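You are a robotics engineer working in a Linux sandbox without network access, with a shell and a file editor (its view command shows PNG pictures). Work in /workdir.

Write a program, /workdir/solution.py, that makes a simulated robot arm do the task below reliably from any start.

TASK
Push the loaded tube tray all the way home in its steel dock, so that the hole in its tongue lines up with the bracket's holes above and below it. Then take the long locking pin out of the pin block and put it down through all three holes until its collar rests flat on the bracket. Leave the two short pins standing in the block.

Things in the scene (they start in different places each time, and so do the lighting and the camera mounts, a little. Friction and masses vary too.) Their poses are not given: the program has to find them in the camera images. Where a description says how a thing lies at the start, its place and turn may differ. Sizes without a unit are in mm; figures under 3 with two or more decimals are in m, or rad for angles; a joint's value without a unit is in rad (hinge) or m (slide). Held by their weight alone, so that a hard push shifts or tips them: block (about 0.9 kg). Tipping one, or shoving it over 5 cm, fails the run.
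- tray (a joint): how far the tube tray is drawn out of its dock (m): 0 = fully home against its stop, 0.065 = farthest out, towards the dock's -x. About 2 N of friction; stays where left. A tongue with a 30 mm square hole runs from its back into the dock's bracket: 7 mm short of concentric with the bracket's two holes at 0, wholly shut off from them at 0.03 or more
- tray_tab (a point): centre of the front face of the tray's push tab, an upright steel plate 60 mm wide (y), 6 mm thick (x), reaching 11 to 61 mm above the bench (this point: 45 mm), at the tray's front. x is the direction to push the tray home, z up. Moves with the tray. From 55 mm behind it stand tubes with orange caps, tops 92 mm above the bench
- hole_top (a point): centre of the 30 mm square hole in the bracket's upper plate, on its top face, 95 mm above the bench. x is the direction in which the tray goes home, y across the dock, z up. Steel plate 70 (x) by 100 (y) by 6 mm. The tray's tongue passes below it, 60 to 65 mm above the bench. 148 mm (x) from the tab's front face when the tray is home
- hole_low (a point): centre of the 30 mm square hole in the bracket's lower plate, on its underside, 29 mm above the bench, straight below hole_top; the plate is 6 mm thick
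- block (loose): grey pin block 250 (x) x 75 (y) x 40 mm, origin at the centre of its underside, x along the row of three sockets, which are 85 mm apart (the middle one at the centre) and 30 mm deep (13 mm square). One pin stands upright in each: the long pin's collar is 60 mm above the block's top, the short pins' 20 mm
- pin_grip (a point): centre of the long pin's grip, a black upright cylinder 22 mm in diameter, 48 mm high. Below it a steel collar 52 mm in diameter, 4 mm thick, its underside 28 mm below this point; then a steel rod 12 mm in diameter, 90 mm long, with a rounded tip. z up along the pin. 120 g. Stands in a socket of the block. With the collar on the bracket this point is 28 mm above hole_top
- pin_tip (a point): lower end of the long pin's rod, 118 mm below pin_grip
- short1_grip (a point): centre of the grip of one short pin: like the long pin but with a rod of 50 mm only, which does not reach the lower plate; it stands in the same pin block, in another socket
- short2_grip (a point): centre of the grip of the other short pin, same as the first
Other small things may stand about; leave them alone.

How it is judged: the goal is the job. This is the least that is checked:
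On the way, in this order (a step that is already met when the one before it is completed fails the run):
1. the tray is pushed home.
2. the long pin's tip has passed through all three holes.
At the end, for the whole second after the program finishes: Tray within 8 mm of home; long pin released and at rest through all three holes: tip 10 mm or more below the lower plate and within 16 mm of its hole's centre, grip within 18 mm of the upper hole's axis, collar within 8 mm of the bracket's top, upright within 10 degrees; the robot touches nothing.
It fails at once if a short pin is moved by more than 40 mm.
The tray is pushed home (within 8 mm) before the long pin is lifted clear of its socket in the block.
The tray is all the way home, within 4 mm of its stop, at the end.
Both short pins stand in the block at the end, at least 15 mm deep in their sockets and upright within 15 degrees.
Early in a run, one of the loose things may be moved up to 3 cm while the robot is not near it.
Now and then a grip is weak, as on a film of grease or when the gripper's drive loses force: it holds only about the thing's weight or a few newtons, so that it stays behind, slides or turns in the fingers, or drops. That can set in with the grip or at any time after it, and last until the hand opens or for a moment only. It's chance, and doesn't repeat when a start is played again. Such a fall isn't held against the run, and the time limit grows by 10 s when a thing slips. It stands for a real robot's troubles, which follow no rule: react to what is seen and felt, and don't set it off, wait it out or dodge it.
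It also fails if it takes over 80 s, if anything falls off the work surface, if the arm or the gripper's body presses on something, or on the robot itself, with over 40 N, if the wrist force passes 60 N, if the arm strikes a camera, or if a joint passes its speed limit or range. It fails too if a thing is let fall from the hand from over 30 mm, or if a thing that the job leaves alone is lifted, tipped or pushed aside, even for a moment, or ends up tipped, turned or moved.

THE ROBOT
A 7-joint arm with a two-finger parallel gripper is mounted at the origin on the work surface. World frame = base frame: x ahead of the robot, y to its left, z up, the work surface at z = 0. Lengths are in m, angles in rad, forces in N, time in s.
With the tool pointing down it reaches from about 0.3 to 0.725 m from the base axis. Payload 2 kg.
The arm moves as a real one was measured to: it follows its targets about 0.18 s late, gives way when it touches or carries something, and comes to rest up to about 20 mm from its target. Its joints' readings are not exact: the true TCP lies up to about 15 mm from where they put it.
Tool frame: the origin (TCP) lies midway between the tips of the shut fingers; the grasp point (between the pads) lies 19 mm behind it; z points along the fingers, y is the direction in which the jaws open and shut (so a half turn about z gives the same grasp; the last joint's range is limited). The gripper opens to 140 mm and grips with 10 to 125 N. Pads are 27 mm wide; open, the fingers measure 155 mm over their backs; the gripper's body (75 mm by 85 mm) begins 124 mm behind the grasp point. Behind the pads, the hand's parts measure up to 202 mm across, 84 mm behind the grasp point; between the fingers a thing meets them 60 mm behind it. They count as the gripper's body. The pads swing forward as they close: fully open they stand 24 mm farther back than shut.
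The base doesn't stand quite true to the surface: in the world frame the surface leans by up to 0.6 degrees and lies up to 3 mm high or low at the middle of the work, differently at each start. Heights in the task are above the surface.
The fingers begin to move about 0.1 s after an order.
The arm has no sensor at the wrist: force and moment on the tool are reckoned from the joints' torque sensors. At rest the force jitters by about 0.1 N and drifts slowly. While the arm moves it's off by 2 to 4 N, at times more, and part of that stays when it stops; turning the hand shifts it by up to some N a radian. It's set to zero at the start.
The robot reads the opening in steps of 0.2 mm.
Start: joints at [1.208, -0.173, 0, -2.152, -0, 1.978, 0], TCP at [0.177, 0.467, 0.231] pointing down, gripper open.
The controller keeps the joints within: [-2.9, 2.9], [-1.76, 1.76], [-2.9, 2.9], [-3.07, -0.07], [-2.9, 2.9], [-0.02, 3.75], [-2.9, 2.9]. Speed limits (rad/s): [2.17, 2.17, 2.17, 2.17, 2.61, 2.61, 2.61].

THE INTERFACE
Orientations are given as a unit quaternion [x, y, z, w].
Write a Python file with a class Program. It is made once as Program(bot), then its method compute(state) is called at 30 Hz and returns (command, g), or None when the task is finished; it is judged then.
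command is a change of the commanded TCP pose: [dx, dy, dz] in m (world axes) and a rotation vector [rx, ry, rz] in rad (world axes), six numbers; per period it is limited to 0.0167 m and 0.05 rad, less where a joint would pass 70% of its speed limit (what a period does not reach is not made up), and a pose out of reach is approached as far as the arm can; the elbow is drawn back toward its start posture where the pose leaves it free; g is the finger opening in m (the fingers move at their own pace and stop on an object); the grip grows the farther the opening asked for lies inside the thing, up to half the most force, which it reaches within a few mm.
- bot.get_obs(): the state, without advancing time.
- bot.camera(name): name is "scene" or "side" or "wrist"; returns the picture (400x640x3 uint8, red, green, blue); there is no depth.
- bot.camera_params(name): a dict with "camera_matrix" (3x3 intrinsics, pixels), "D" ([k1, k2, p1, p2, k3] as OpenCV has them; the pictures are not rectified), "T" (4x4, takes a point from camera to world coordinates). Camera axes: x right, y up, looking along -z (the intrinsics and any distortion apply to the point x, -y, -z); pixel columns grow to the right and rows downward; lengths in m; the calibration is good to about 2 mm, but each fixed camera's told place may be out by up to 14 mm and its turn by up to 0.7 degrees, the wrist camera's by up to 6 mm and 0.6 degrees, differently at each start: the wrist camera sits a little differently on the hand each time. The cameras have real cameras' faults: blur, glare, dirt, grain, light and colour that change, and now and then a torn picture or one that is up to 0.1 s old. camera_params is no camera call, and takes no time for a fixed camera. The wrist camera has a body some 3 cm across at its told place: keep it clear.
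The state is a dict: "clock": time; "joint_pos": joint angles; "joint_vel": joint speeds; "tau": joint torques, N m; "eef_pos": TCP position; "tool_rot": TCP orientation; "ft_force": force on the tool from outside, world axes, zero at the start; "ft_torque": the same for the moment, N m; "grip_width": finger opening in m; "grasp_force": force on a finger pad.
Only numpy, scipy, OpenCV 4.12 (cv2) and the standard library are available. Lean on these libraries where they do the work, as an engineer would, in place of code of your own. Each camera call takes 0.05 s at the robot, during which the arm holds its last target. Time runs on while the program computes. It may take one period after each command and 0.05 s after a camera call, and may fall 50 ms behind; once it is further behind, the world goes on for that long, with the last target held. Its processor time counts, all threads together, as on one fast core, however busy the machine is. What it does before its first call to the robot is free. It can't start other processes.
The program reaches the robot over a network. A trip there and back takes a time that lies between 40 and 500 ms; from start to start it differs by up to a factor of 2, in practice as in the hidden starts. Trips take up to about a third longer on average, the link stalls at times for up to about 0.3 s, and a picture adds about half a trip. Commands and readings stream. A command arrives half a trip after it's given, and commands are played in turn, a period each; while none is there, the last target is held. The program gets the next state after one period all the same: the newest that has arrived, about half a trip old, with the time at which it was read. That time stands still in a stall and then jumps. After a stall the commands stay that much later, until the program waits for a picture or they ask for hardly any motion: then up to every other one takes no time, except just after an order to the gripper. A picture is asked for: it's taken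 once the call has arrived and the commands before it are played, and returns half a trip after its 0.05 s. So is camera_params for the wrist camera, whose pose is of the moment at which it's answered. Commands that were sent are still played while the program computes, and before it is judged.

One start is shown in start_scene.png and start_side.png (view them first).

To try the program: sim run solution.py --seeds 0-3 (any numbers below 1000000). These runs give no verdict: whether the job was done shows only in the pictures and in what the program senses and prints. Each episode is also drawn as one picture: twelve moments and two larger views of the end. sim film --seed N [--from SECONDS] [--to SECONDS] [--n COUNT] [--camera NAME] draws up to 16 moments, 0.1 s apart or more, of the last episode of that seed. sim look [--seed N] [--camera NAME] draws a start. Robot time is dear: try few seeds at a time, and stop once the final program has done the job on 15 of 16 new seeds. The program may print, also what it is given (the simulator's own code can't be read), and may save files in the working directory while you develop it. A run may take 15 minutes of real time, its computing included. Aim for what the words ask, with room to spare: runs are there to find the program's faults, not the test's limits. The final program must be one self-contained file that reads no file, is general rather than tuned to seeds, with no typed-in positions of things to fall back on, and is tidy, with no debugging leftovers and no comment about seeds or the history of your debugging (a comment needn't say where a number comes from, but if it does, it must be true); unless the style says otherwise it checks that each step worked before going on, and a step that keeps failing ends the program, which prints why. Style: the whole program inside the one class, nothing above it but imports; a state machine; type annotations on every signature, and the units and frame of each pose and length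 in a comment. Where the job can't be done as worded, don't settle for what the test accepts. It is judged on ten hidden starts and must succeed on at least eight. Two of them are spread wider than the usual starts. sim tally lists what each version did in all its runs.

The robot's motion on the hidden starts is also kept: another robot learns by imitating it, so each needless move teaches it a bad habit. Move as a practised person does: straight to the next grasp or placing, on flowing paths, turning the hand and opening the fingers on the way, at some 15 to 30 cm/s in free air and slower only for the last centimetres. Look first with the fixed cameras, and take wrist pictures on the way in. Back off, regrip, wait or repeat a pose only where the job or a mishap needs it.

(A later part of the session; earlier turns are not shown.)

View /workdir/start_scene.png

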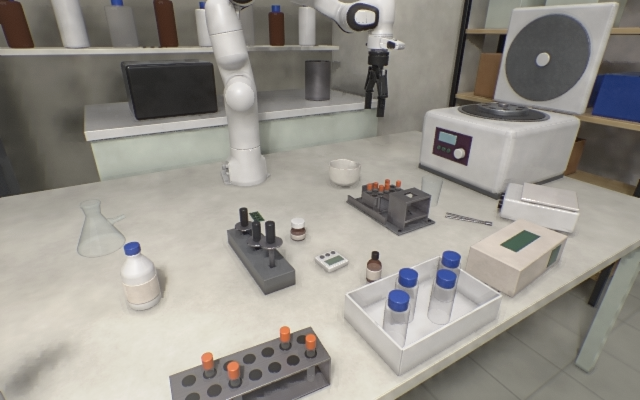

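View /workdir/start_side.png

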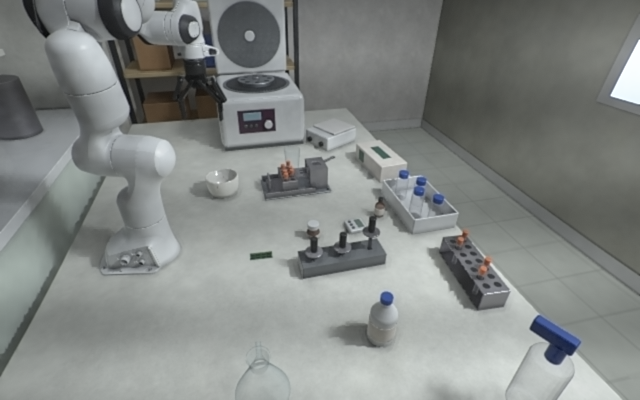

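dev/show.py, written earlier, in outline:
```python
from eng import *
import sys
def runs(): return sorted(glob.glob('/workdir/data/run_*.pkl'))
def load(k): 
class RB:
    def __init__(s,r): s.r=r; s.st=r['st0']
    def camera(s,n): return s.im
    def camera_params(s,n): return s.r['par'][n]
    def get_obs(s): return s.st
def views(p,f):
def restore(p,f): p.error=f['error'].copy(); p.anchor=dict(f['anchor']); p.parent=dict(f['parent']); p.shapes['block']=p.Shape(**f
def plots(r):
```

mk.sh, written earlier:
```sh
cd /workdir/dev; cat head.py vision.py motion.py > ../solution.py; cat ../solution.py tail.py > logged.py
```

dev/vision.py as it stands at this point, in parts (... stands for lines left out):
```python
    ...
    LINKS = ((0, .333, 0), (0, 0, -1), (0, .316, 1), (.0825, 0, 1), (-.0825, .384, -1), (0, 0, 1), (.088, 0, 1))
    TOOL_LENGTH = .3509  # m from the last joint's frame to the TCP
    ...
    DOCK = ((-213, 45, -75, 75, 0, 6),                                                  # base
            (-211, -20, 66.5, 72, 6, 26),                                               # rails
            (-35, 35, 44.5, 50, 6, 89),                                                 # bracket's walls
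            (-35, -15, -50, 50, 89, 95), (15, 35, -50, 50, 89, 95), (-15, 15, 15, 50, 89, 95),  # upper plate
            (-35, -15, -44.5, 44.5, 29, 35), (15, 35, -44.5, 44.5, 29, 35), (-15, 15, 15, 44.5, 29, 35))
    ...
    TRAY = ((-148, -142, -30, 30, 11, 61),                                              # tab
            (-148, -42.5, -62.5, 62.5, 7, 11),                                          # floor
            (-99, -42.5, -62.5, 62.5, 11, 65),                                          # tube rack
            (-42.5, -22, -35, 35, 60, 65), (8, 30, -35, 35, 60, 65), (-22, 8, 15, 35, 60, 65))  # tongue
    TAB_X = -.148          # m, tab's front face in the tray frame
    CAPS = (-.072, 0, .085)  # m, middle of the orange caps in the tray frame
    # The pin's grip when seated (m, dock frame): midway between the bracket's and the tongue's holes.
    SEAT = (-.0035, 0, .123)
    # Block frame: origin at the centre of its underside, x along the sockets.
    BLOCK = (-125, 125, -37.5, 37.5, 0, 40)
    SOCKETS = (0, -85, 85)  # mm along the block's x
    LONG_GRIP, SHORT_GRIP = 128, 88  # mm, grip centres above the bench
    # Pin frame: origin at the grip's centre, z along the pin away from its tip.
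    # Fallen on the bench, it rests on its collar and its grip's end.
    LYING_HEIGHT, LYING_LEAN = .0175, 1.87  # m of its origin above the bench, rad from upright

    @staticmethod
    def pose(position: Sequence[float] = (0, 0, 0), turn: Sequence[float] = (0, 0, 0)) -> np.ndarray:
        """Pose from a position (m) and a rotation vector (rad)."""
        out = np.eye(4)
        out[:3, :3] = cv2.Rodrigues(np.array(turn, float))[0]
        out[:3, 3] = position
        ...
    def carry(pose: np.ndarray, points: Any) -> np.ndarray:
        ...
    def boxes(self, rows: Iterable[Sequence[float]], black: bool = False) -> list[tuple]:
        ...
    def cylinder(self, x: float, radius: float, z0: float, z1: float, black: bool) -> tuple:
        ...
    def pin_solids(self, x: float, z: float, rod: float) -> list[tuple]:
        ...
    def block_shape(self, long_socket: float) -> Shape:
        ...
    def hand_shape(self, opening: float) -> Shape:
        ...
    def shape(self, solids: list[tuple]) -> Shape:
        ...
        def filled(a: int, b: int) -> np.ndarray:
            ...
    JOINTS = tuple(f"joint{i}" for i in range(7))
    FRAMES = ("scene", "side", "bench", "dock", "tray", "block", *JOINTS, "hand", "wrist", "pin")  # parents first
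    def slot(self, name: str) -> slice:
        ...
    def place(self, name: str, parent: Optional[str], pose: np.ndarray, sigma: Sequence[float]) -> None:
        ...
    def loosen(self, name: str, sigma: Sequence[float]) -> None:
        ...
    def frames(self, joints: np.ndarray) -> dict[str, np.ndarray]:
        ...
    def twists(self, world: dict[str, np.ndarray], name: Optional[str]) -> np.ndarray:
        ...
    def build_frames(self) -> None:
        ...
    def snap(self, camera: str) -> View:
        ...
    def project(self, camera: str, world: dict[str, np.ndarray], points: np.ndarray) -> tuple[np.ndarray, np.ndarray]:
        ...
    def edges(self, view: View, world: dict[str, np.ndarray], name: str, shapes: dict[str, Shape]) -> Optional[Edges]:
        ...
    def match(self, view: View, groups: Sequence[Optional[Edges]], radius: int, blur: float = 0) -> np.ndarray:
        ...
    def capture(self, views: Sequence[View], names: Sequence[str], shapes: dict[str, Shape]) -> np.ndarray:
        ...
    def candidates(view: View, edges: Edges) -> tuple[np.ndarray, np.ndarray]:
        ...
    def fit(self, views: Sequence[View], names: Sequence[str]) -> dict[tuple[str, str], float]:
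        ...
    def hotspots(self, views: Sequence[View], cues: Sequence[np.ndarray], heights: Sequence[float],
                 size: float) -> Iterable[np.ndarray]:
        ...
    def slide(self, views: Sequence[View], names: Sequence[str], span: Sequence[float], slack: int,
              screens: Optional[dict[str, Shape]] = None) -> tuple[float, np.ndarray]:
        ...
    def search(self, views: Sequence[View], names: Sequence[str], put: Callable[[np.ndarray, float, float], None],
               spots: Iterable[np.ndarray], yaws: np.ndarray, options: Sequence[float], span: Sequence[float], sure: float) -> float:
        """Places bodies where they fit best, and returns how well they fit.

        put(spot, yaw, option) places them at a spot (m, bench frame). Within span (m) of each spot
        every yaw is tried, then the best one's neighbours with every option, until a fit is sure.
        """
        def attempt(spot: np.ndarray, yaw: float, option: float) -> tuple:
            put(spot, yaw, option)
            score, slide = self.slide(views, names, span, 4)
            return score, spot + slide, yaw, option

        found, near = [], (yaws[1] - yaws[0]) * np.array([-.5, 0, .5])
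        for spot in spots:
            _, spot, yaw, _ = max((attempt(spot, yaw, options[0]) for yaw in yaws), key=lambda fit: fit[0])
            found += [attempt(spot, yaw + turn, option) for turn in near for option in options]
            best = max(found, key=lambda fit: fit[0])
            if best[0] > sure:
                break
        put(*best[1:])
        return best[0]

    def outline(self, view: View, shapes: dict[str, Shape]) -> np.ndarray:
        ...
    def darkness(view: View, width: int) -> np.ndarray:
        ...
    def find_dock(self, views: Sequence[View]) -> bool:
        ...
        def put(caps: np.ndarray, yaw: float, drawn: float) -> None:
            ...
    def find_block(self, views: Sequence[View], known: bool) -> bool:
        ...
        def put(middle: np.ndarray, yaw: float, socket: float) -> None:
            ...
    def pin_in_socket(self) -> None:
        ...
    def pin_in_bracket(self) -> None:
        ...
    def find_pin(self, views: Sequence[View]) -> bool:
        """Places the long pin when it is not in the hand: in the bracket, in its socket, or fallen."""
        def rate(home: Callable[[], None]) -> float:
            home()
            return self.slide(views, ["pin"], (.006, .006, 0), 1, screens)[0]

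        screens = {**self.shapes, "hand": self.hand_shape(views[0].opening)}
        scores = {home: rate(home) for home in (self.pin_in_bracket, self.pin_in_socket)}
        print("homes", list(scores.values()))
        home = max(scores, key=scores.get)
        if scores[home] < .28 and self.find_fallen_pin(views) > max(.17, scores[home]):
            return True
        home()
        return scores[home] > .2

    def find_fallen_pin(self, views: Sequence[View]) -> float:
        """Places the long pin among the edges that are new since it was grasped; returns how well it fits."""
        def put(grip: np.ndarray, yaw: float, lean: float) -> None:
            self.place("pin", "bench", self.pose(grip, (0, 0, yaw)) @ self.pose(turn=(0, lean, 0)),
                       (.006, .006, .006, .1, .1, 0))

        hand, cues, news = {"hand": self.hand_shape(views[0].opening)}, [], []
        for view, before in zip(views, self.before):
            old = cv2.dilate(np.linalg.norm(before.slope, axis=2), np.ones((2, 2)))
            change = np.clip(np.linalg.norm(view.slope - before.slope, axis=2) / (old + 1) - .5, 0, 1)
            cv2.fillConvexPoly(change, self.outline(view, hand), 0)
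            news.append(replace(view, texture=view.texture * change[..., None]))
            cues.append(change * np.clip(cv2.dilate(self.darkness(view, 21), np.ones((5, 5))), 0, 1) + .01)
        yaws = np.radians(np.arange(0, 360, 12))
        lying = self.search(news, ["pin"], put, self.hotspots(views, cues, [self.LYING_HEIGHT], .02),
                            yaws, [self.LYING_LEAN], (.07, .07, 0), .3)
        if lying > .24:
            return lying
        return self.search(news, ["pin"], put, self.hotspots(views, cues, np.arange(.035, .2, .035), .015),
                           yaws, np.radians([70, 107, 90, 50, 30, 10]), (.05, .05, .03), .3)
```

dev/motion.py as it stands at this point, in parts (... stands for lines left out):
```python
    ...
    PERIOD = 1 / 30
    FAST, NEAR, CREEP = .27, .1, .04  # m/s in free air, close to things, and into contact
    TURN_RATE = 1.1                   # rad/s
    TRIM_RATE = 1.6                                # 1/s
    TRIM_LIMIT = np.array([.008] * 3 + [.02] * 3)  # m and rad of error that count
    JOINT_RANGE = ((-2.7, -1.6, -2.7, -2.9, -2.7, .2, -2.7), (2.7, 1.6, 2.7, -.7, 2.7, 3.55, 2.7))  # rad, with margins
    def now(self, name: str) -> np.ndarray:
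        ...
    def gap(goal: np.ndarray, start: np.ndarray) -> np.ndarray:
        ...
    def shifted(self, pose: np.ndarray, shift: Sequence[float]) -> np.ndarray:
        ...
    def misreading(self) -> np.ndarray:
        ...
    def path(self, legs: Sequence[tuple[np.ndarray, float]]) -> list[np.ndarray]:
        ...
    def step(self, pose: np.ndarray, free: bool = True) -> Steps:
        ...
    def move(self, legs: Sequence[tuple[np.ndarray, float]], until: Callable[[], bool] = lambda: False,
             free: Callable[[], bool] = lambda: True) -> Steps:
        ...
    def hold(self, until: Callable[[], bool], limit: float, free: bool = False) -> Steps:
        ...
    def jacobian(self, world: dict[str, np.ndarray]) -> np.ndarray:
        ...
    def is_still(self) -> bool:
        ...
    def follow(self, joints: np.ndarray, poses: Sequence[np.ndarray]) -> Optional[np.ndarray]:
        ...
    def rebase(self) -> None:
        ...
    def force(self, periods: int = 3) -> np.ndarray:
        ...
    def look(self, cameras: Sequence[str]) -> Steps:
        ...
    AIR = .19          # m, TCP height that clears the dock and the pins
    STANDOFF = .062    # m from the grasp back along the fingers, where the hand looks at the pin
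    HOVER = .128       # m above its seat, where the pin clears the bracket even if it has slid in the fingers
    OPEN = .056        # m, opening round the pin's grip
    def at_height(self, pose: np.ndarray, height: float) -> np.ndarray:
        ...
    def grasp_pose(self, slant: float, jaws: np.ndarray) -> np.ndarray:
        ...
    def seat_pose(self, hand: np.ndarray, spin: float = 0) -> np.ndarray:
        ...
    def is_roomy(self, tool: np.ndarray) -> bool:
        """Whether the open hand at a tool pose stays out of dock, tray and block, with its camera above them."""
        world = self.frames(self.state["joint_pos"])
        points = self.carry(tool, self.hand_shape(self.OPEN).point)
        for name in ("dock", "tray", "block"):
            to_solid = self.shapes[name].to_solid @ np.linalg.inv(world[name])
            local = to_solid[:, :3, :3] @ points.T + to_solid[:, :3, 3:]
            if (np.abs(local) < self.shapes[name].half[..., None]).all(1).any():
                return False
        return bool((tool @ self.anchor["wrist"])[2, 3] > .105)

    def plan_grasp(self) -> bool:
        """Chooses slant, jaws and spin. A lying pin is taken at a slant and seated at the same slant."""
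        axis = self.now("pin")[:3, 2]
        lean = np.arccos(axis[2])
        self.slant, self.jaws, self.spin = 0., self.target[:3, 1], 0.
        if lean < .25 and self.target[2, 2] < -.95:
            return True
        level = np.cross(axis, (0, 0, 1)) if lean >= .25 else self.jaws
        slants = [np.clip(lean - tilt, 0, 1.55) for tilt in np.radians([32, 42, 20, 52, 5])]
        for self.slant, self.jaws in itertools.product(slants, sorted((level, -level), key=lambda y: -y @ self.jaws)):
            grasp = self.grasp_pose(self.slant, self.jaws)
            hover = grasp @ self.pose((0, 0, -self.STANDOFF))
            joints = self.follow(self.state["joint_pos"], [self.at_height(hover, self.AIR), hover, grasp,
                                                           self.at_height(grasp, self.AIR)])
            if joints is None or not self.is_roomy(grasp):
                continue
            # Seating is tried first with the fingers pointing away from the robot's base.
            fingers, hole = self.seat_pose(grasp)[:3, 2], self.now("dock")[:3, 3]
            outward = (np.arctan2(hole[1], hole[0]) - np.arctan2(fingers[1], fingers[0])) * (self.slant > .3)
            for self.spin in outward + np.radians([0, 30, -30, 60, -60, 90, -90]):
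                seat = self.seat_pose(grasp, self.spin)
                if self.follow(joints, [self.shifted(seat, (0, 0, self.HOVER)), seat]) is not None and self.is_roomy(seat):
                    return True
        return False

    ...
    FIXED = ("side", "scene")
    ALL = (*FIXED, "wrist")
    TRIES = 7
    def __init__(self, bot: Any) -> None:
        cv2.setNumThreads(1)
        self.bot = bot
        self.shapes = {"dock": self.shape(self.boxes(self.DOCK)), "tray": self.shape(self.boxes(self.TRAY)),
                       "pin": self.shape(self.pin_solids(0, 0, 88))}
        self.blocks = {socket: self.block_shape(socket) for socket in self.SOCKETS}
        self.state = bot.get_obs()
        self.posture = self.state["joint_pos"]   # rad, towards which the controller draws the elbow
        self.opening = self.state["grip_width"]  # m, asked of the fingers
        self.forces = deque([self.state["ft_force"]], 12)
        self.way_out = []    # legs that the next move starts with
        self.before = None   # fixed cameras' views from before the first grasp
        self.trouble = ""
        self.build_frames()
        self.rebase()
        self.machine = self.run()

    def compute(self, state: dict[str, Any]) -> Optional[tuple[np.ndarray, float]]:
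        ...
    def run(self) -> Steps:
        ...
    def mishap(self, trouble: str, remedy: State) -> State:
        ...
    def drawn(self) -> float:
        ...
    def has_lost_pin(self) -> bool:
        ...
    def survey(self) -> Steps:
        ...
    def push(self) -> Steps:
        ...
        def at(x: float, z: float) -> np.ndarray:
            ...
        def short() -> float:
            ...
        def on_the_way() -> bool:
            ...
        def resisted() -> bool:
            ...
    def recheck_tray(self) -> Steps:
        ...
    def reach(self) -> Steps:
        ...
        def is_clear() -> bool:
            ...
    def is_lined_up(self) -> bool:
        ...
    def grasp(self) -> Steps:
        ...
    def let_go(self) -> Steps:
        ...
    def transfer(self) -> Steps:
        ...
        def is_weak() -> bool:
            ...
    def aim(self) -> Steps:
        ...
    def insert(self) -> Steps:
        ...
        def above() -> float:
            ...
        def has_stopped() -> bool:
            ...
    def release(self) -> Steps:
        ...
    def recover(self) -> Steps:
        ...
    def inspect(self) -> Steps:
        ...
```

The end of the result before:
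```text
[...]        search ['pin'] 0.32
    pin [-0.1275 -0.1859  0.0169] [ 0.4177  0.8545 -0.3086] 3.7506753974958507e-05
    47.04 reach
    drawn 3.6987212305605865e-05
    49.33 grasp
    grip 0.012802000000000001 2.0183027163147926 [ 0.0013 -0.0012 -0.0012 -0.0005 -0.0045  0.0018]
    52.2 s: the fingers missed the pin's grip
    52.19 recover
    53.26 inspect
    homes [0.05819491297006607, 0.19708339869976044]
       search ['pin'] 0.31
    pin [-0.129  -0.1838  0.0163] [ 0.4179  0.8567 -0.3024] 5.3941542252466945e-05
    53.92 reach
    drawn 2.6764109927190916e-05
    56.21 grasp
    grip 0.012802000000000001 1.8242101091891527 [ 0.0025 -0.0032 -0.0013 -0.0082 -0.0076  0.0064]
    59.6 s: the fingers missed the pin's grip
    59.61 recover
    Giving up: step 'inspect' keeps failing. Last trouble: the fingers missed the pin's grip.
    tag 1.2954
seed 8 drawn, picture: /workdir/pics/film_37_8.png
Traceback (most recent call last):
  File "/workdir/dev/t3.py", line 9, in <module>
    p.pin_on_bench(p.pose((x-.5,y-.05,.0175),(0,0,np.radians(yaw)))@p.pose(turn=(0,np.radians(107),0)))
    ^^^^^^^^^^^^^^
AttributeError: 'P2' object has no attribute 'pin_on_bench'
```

```bash
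cd /workdir/dev; cat > t4.py <<'E'
from show import *
import sys
r=load(sys.argv[1]); a,b=map(float,sys.argv[2:4]); r['log']=[l for l in r['log'] if a<l['st']['clock']<b]; save(sys.argv[4],plots(r))
E
python3 show.py 1.2456 4 5; cp ../pics/b.png ../pics/c.png; python3 show.py 1.2954 4 5; python3 -c "
import cv2,numpy as np
cv2.imwrite('../pics/b.png',np.vstack([cv2.imread('../pics/c.png')[460:],cv2.imread('../pics/b.png')[:460]]))"; python3 t4.py 1.2456 17 30 ../pics/a.png; cd ..; sim film --seed 8 --from 21 --to 24 --n 12 --camera wrist;  sim film --seed 7 --from 21.5 --to 23.5 --n 8 --camera wrist
```

View /workdir/pics/b.png

View /workdir/pics/a.png

View /workdir/pics/part_2_8.png

View /workdir/pics/part_3_7.png

```text
picture: /workdir/pics/part_2_8.png
picture: /workdir/pics/part_3_7.png
```

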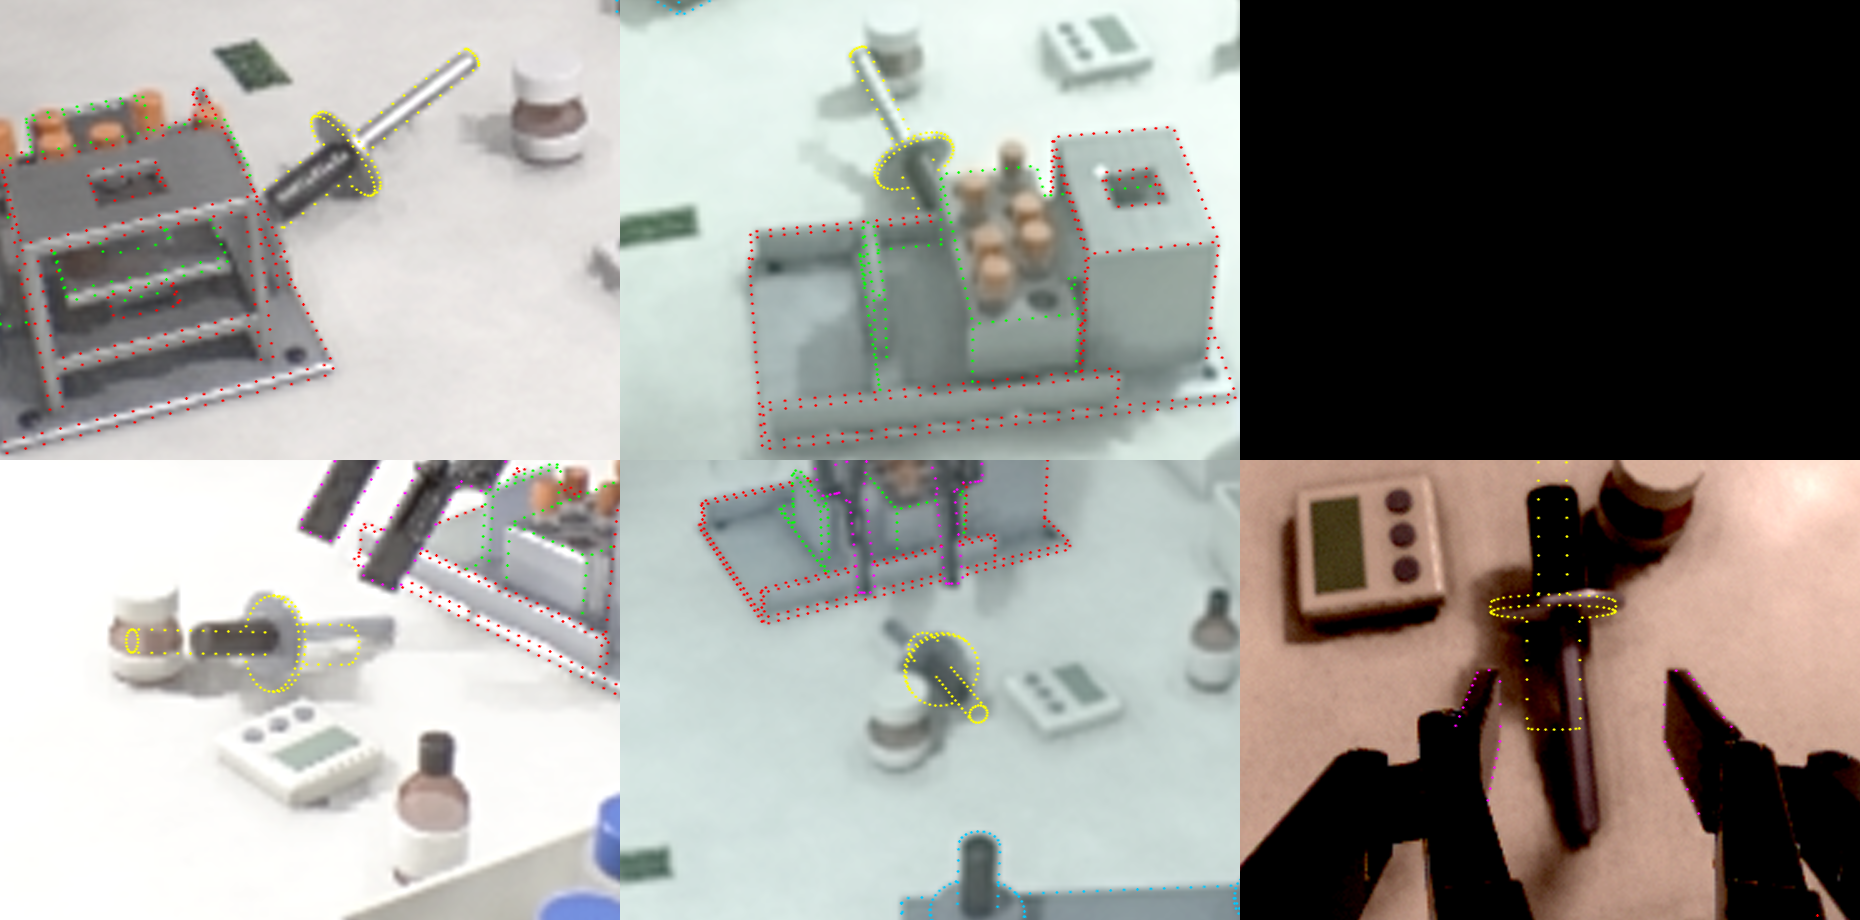

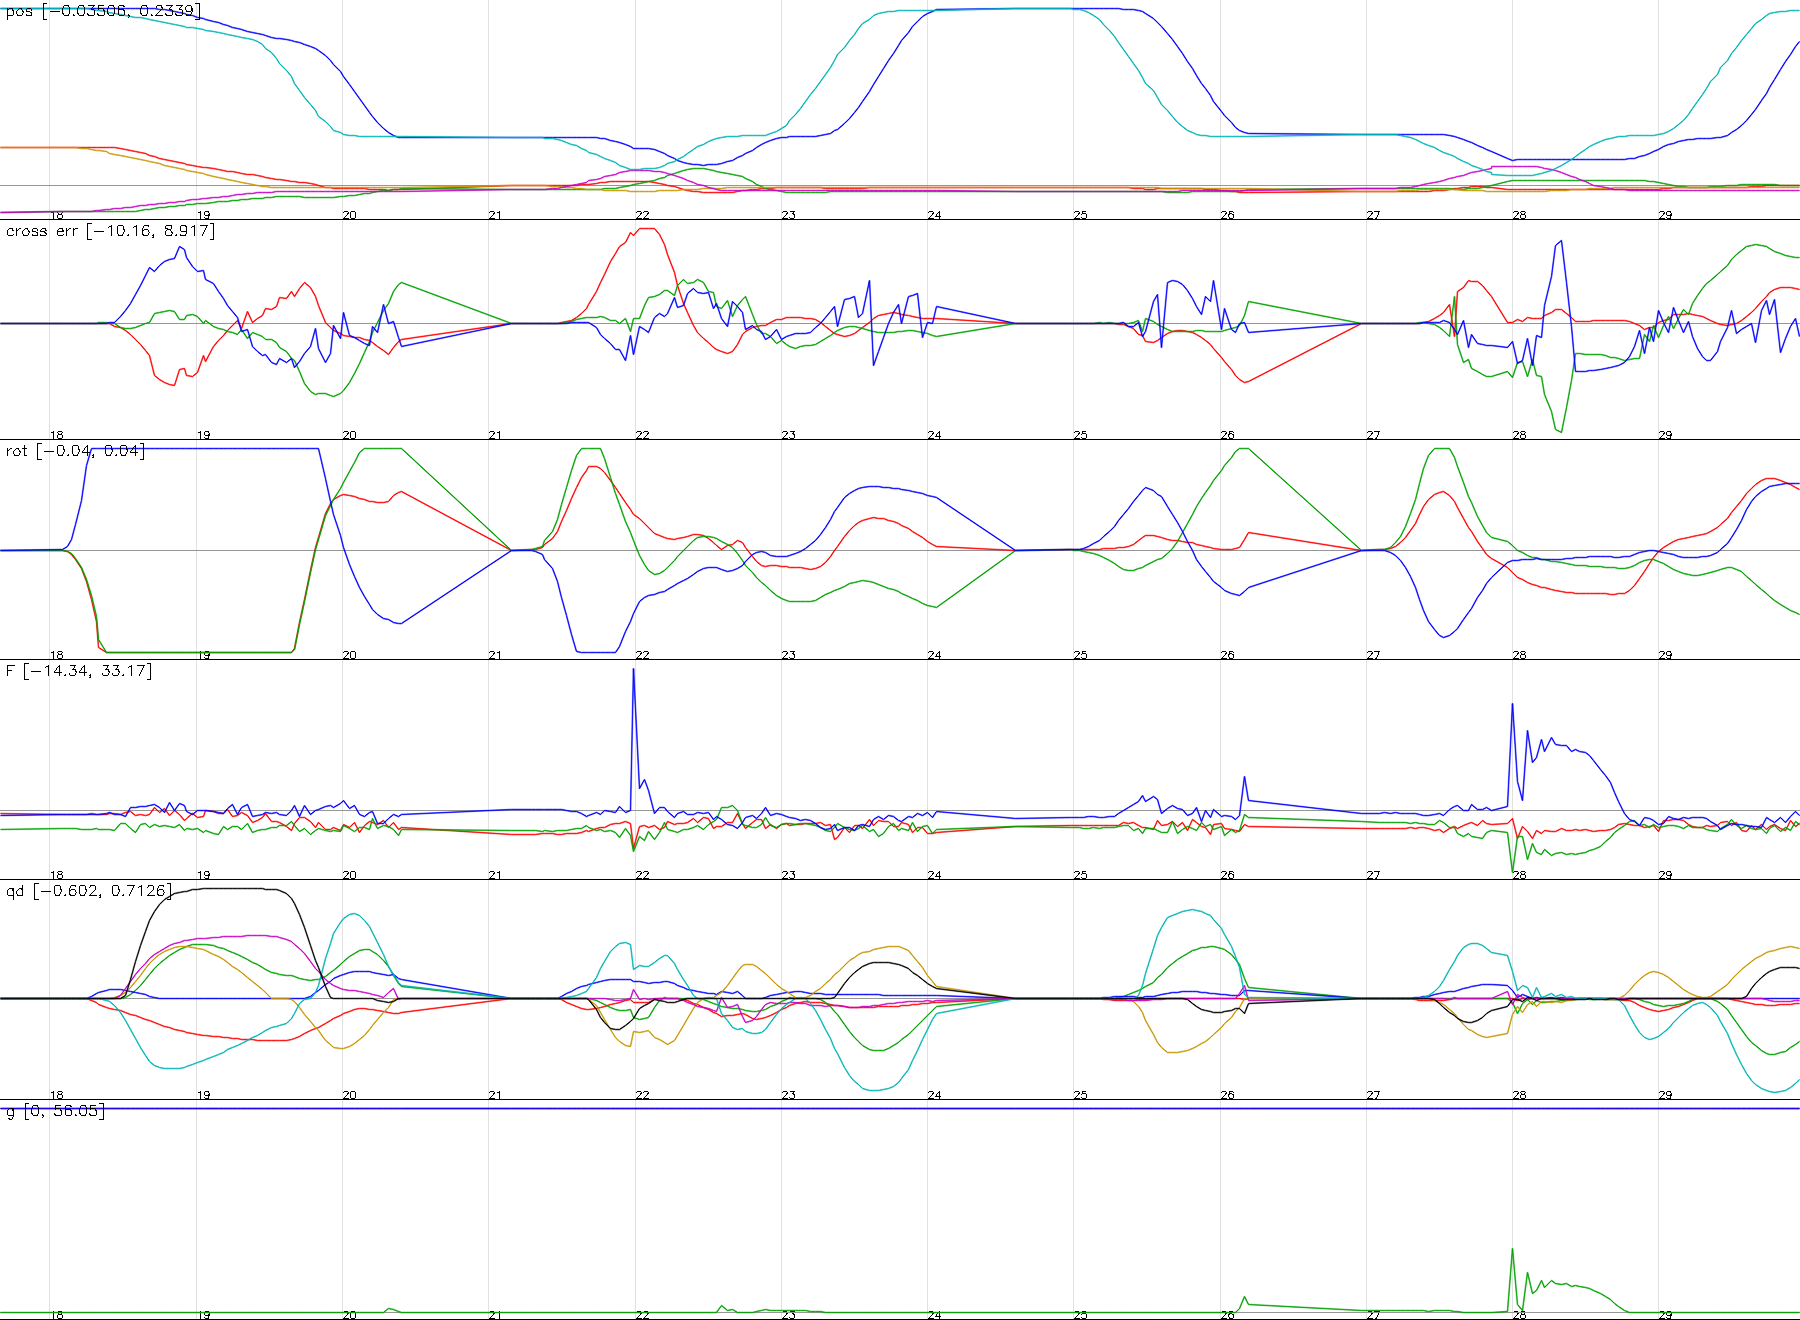

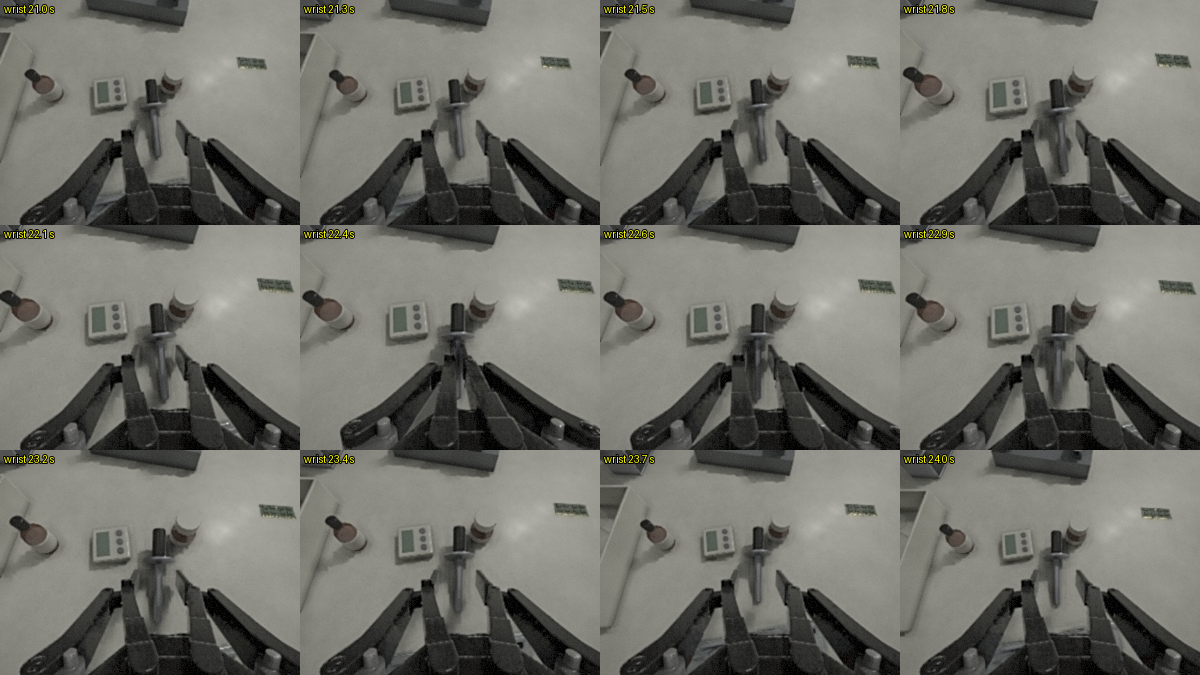

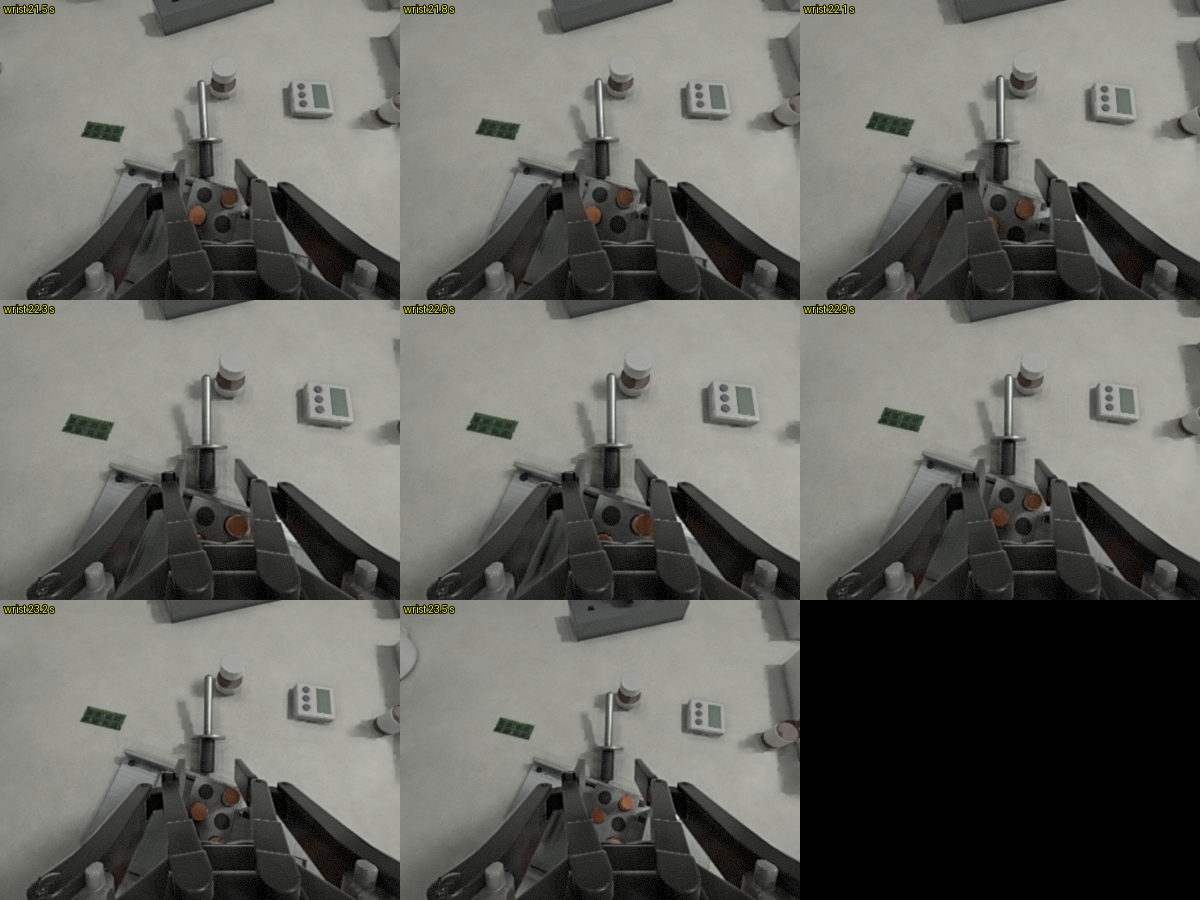

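```bash
cd /workdir/dev; python3 - <<'E'
s=open('vision.py').read()
i=s.index("        yaws = np.radians(np.arange(0, 360, 12))")
s=s[:i]+'''        def attempt(heights: Sequence[float], leans: Sequence[float], rise: float) -> tuple[float, np.ndarray]:
            score = self.search(news, ["pin"], put, self.hotspots(views, cues, heights, .02),
                                np.radians(np.arange(0, 360, 12)), np.radians(leans), (.06, .06, rise), .33)
            return score, self.anchor["pin"]

        found = [attempt([height], [lean], 0) for height, lean in self.RESTS]
        if max(score for score, _ in found) < .3:  # it may be leaning on something
            found.append(attempt(np.arange(.035, .2, .035), [70, 107, 90, 50, 30, 10], .024))
        score, self.anchor["pin"] = max(found, key=lambda fit: fit[0])
        return score

'''
s=s.replace('''+ .01)
        def attempt''','''+ .01)

        def attempt''')
s=s.replace('''    # Fallen on the bench, it rests on its collar and its grip's end.
    LYING_HEIGHT, LYING_LEAN = .0175, 1.87  # m of its origin above the bench, rad from upright
''','''    # On the bench it rests on its collar and either end: (origin's height in m, lean from upright in degrees).
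    RESTS = ((.0175, 107), (.0315, 77))
''').replace("scores[home] > .2\n","scores[home] > .23\n")
s=s.replace("    TAB_X =","    TUBES = (-99, -42.5, -62.5, 62.5, 65, 92)  # room that the tubes may take\n    TAB_X =")
open('vision.py','w').write(s)
s=open('motion.py').read()
s=s.replace('''        for name in ("dock", "tray", "block"):
            to_solid = self.shapes[name].to_solid @ np.linalg.inv(world[name])
''','''        for name, shape in [("tray", self.tubes), *((name, self.shapes[name]) for name in ("dock", "tray", "block"))]:
            to_solid = shape.to_solid @ np.linalg.inv(world[name])
''').replace("self.shapes[name].half[..., None]).all","shape.half[..., None] + .004).all").replace("or not self.is_roomy(grasp):","or not (self.is_roomy(hover) and self.is_roomy(grasp)):")
s=s.replace("        self.blocks =","        self.tubes = self.shape(self.boxes([self.TUBES]))\n        self.blocks =")
open('motion.py','w').write(s)
E
sh mk.sh; cd ..; sim run dev/logged.py --seeds 100-111 > dev/out1.txt; grep -v '^ *fit\|search\|drawn, pic\|^ *[0-9.]* [a-z]*$\|printed\|Done' dev/out1.txt | cut -c1-150
```

```text
seed 100: ran (23.27 s, 1.32 s of it while the program computed)
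  peaks (forces smoothed over 0.04 s; joint_speed as a share of its limit): {'wrist_N': 15.83, 'joint_speed': 0.4}
    push True -0.0033116616662874064 [-7.1886  0.4703  2.3926]
    drawn 0.000766824586149073
    grip 0.019549 61.88922568529961 [-0.0039 -0.0005 -0.0012  0.0004 -0.0065  0.0002]
    13.4 s: the grip was weak and has been taken anew
    held [-0.0002 -0.0001 -0.0006 -0.0003  0.0215  0.    ]
    insert True -0.0003930886003420536 [0.1706 0.8001 5.129 ]
    homes [0.39629513025283813, 0.000199807807803154]
    pin [-0.0026  0.0007  0.1226] [0.0016 0.0009 1.    ] 0.0007241839081875145
    tag 1.2936
seed 101: ran (21.11 s, 1.29 s of it while the program computed)
  peaks (forces smoothed over 0.04 s; joint_speed as a share of its limit): {'wrist_N': 16.39, 'joint_speed': 0.39}
    push True -0.0021695679165190966 [-7.3879  0.0309  2.979 ]
    drawn -0.0008045651248587138
    grip 0.019895 48.322063062582856 [-0.0004 -0.0008  0.0012 -0.0023 -0.0066  0.0003]
    held [ 0.0005  0.0001 -0.0006  0.0006  0.0274  0.    ]
    insert True 0.0007987184573147038 [-1.9564  1.4419  6.475 ]
    homes [0.376359224319458, -0.043476713821291924]
    pin [-0.0012  0.0007  0.122 ] [ 0.0003 -0.0031  1.    ] -0.00035362005481065495
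    tag 1.2866
seed 102: ran (22.05 s, 1.32 s of it while the program computed)
  peaks (forces smoothed over 0.04 s; joint_speed as a share of its limit): {'wrist_N': 15.8, 'joint_speed': 0.29}
    push True -0.001692529198517016 [-7.3759 -0.3359  5.0694]
    drawn 0.0010882927010762433
    grip 0.019549 62.008011452880396 [-0.0018  0.0016 -0.003   0.0019 -0.0117  0.0014]
    held [-0.0001 -0.0002  0.0015 -0.0001  0.0228  0.    ]
    insert True 0.0024462381360738222 [-2.862  -1.5516  5.1071]
    homes [0.3855266273021698, 0.06914481520652771]
    pin [-0.0023 -0.0014  0.122 ] [0.0018 0.0003 1.    ] 0.001424781555487975
    tag 1.2833
seed 103: ran (23.62 s, 1.35 s of it while the program computed)
  peaks (forces smoothed over 0.04 s; joint_speed as a share of its limit): {'wrist_N': 20.06, 'joint_speed': 0.37}
    push True -0.00811383996174631 [-7.4263 -1.5486  4.4225]
    drawn 0.0006297181644950856
    grip 0.019549 61.57793381185911 [-0.0033  0.0003 -0.0013 -0.     -0.0097 -0.001 ]
    held [-0.0009 -0.0002  0.0007  0.001   0.0547  0.    ]
    insert True 0.0015543968358840282 [-2.3431  1.0465  5.2918]
    homes [0.3627273738384247, -0.026163533329963684]
    pin [-0.001  -0.0016  0.1222] [-0.001  -0.0002  1.    ] 0.000617651525212648
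    tag 1.2498
seed 104: ran (21.84 s, 1.41 s of it while the program computed)
  peaks (forces smoothed over 0.04 s; joint_speed as a share of its limit): {'wrist_N': 15.12, 'joint_speed': 0.28}
    push True -0.006356897040362326 [-6.9556  2.2958  3.622 ]
    drawn 4.6439529676423064e-05
    grip 0.019895 45.79201474785805 [-0.0048 -0.001  -0.0026 -0.0094 -0.0039  0.0017]
    held [-0.      0.     -0.0001  0.0014  0.0057  0.    ]
    insert True 0.0009613311384127632 [-1.1074 -0.117   5.7303]
    homes [0.388649120926857, 0.03934192657470703]
    pin [-0.0012 -0.0004  0.1216] [0.0011 0.0023 1.    ] 0.0009684796270182927
    tag 1.2863
seed 105: ran (23.92 s, 1.24 s of it while the program computed)
  peaks (forces smoothed over 0.04 s; joint_speed as a share of its limit): {'wrist_N': 15.71, 'joint_speed': 0.33}
    push True -0.0015465663255700556 [-7.3278 -1.6508  5.3478]
    drawn 0.00025070969230667206
    grip 0.020068 49.503691810277815 [-0.0028  0.0017  0.     -0.0005 -0.0019 -0.0084]
    held [ 0.0004 -0.0004  0.0007 -0.0006  0.0091  0.    ]
    insert True 0.00048170366839465906 [-2.779  -1.628   5.2892]
    homes [0.4190111756324768, 0.14259666949510574]
    pin [-0.0022 -0.0022  0.1219] [0.0004 0.0001 1.    ] 0.0005594773788991647
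    tag 1.2604
seed 106: ran (24.87 s, 1.22 s of it while the program computed)
  peaks (forces smoothed over 0.04 s; joint_speed as a share of its limit): {'wrist_N': 19.19, 'joint_speed': 0.35}
    push True -0.003302591205262468 [-7.7253  0.9234  1.6097]
    drawn -5.6424484445649625e-05
    grip 0.019549 61.94531305198325 [-0.0025 -0.0002 -0.0016  0.0028 -0.007  -0.0021]
    held [ 0.0008  0.      0.0002 -0.0011  0.0353  0.    ]
    insert True 0.0004070895804445529 [-2.7313 -0.461   6.8   ]
    homes [0.43717849254608154, -0.02831975370645523]
    pin [-0.0019 -0.0031  0.1214] [0.0022 0.0015 1.    ] 0.0008398043762724017
    tag 1.2461
seed 107: ran (23.39 s, 1.34 s of it while the program computed)
  peaks (forces smoothed over 0.04 s; joint_speed as a share of its limit): {'wrist_N': 21.43, 'joint_speed': 0.37}
    push True -0.0015038756294568285 [-6.6563 -3.2998  4.2597]
    drawn -0.00033942593041125235
    grip 0.019895 48.18835932244838 [-0.0011 -0.0001 -0.0015 -0.0029 -0.0062 -0.0087]
    held [0.0006 0.0002 0.0019 0.0012 0.01   0.    ]
    insert True 0.0010424817589457236 [ 1.3744 -1.1303  6.3366]
    homes [0.4621622562408447, 0.004287179792299867]
    pin [-0.0003  0.0013  0.1219] [0.0011 0.0001 1.    ] 0.0002753562134053533
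    tag 1.2846
seed 108: ran (22.97 s, 1.34 s of it while the program computed)
  peaks (forces smoothed over 0.04 s; joint_speed as a share of its limit): {'wrist_N': 15.16, 'joint_speed': 0.29}
    push True -0.0037882674146541167 [-7.4077 -0.6176  4.1614]
    drawn -0.00037599454790293585
    grip 0.019376 62.40276799778911 [-0.0023  0.0012 -0.0033 -0.0017 -0.0099 -0.0007]
    held [-0.0001 -0.0003  0.0006 -0.      0.0032  0.    ]
    insert True 0.001189589224725146 [-2.1738 -0.6858  5.7503]
    homes [0.39025622606277466, 0.18061665818095207]
    pin [-0.002  -0.0044  0.1204] [0.0014 0.0002 1.    ] 4.6875544579383366e-05
    tag 1.2624
seed 109: ran (24.23 s, 1.26 s of it while the program computed)
  peaks (forces smoothed over 0.04 s; joint_speed as a share of its limit): {'wrist_N': 15.79, 'joint_speed': 0.39}
    push True -0.008853355494983972 [-7.1564  1.4897  4.4405]
    drawn -0.0010986600888353015
    grip 0.019376 62.18332999327686 [-0.0031 -0.0017 -0.0029  0.0025 -0.0108 -0.003 ]
    held [ 0.0001  0.0001 -0.0009  0.0013  0.0292  0.    ]
    insert True -0.0004448404900379982 [-2.6963  0.5273  5.6051]
    homes [0.3698401153087616, -0.05135890282690525]
    pin [-0.0023 -0.0003  0.1214] [0.0013 0.0044 1.    ] 1.5033698694155717e-05
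    tag 1.2719
seed 110: ran (25.98 s, 2.17 s of it while the program computed)
  peaks (forces smoothed over 0.04 s; joint_speed as a share of its limit): {'wrist_N': 17.88, 'joint_speed': 0.37}
    push True -0.002402161221257323 [-7.0863  0.3836  4.3737]
    drawn -0.00029481883068893655
    grip 0.019549 62.54270527046174 [-0.0053  0.0014 -0.0028  0.0069 -0.0032 -0.0038]
    held [ 0.0001 -0.0002  0.0003 -0.0021  0.0084  0.    ]
    insert True 0.0012614198403642363 [-0.1245 -0.0911  5.393 ]
    homes [0.43362078070640564, -0.04314785823225975]
    pin [-0.0035 -0.0015  0.1225] [-0.0012 -0.0049  1.    ] 0.0003226344221766153
    tag 1.2447
seed 111: ran (22.87 s, 1.38 s of it while the program computed)
  peaks (forces smoothed over 0.04 s; joint_speed as a share of its limit): {'wrist_N': 17.47, 'joint_speed': 0.31}
    push True -5.3467666500904734e-05 [-7.128  -0.9251  5.2466]
    drawn 0.0006088446962395633
    grip 0.019549 61.770236191996446 [-0.0015  0.001  -0.0033 -0.0035 -0.0071 -0.0159]
    held [ 0.0005 -0.0001  0.0031  0.0002  0.022   0.    ]
    insert True 0.0022942472109695605 [-0.1584 -0.7337  5.812 ]
    homes [0.42422956228256226, 0.01953916996717453]
    pin [ 0.0011 -0.      0.1216] [-0.0001 -0.0013  1.    ] 0.0009617481134919226
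    tag 1.2624
```

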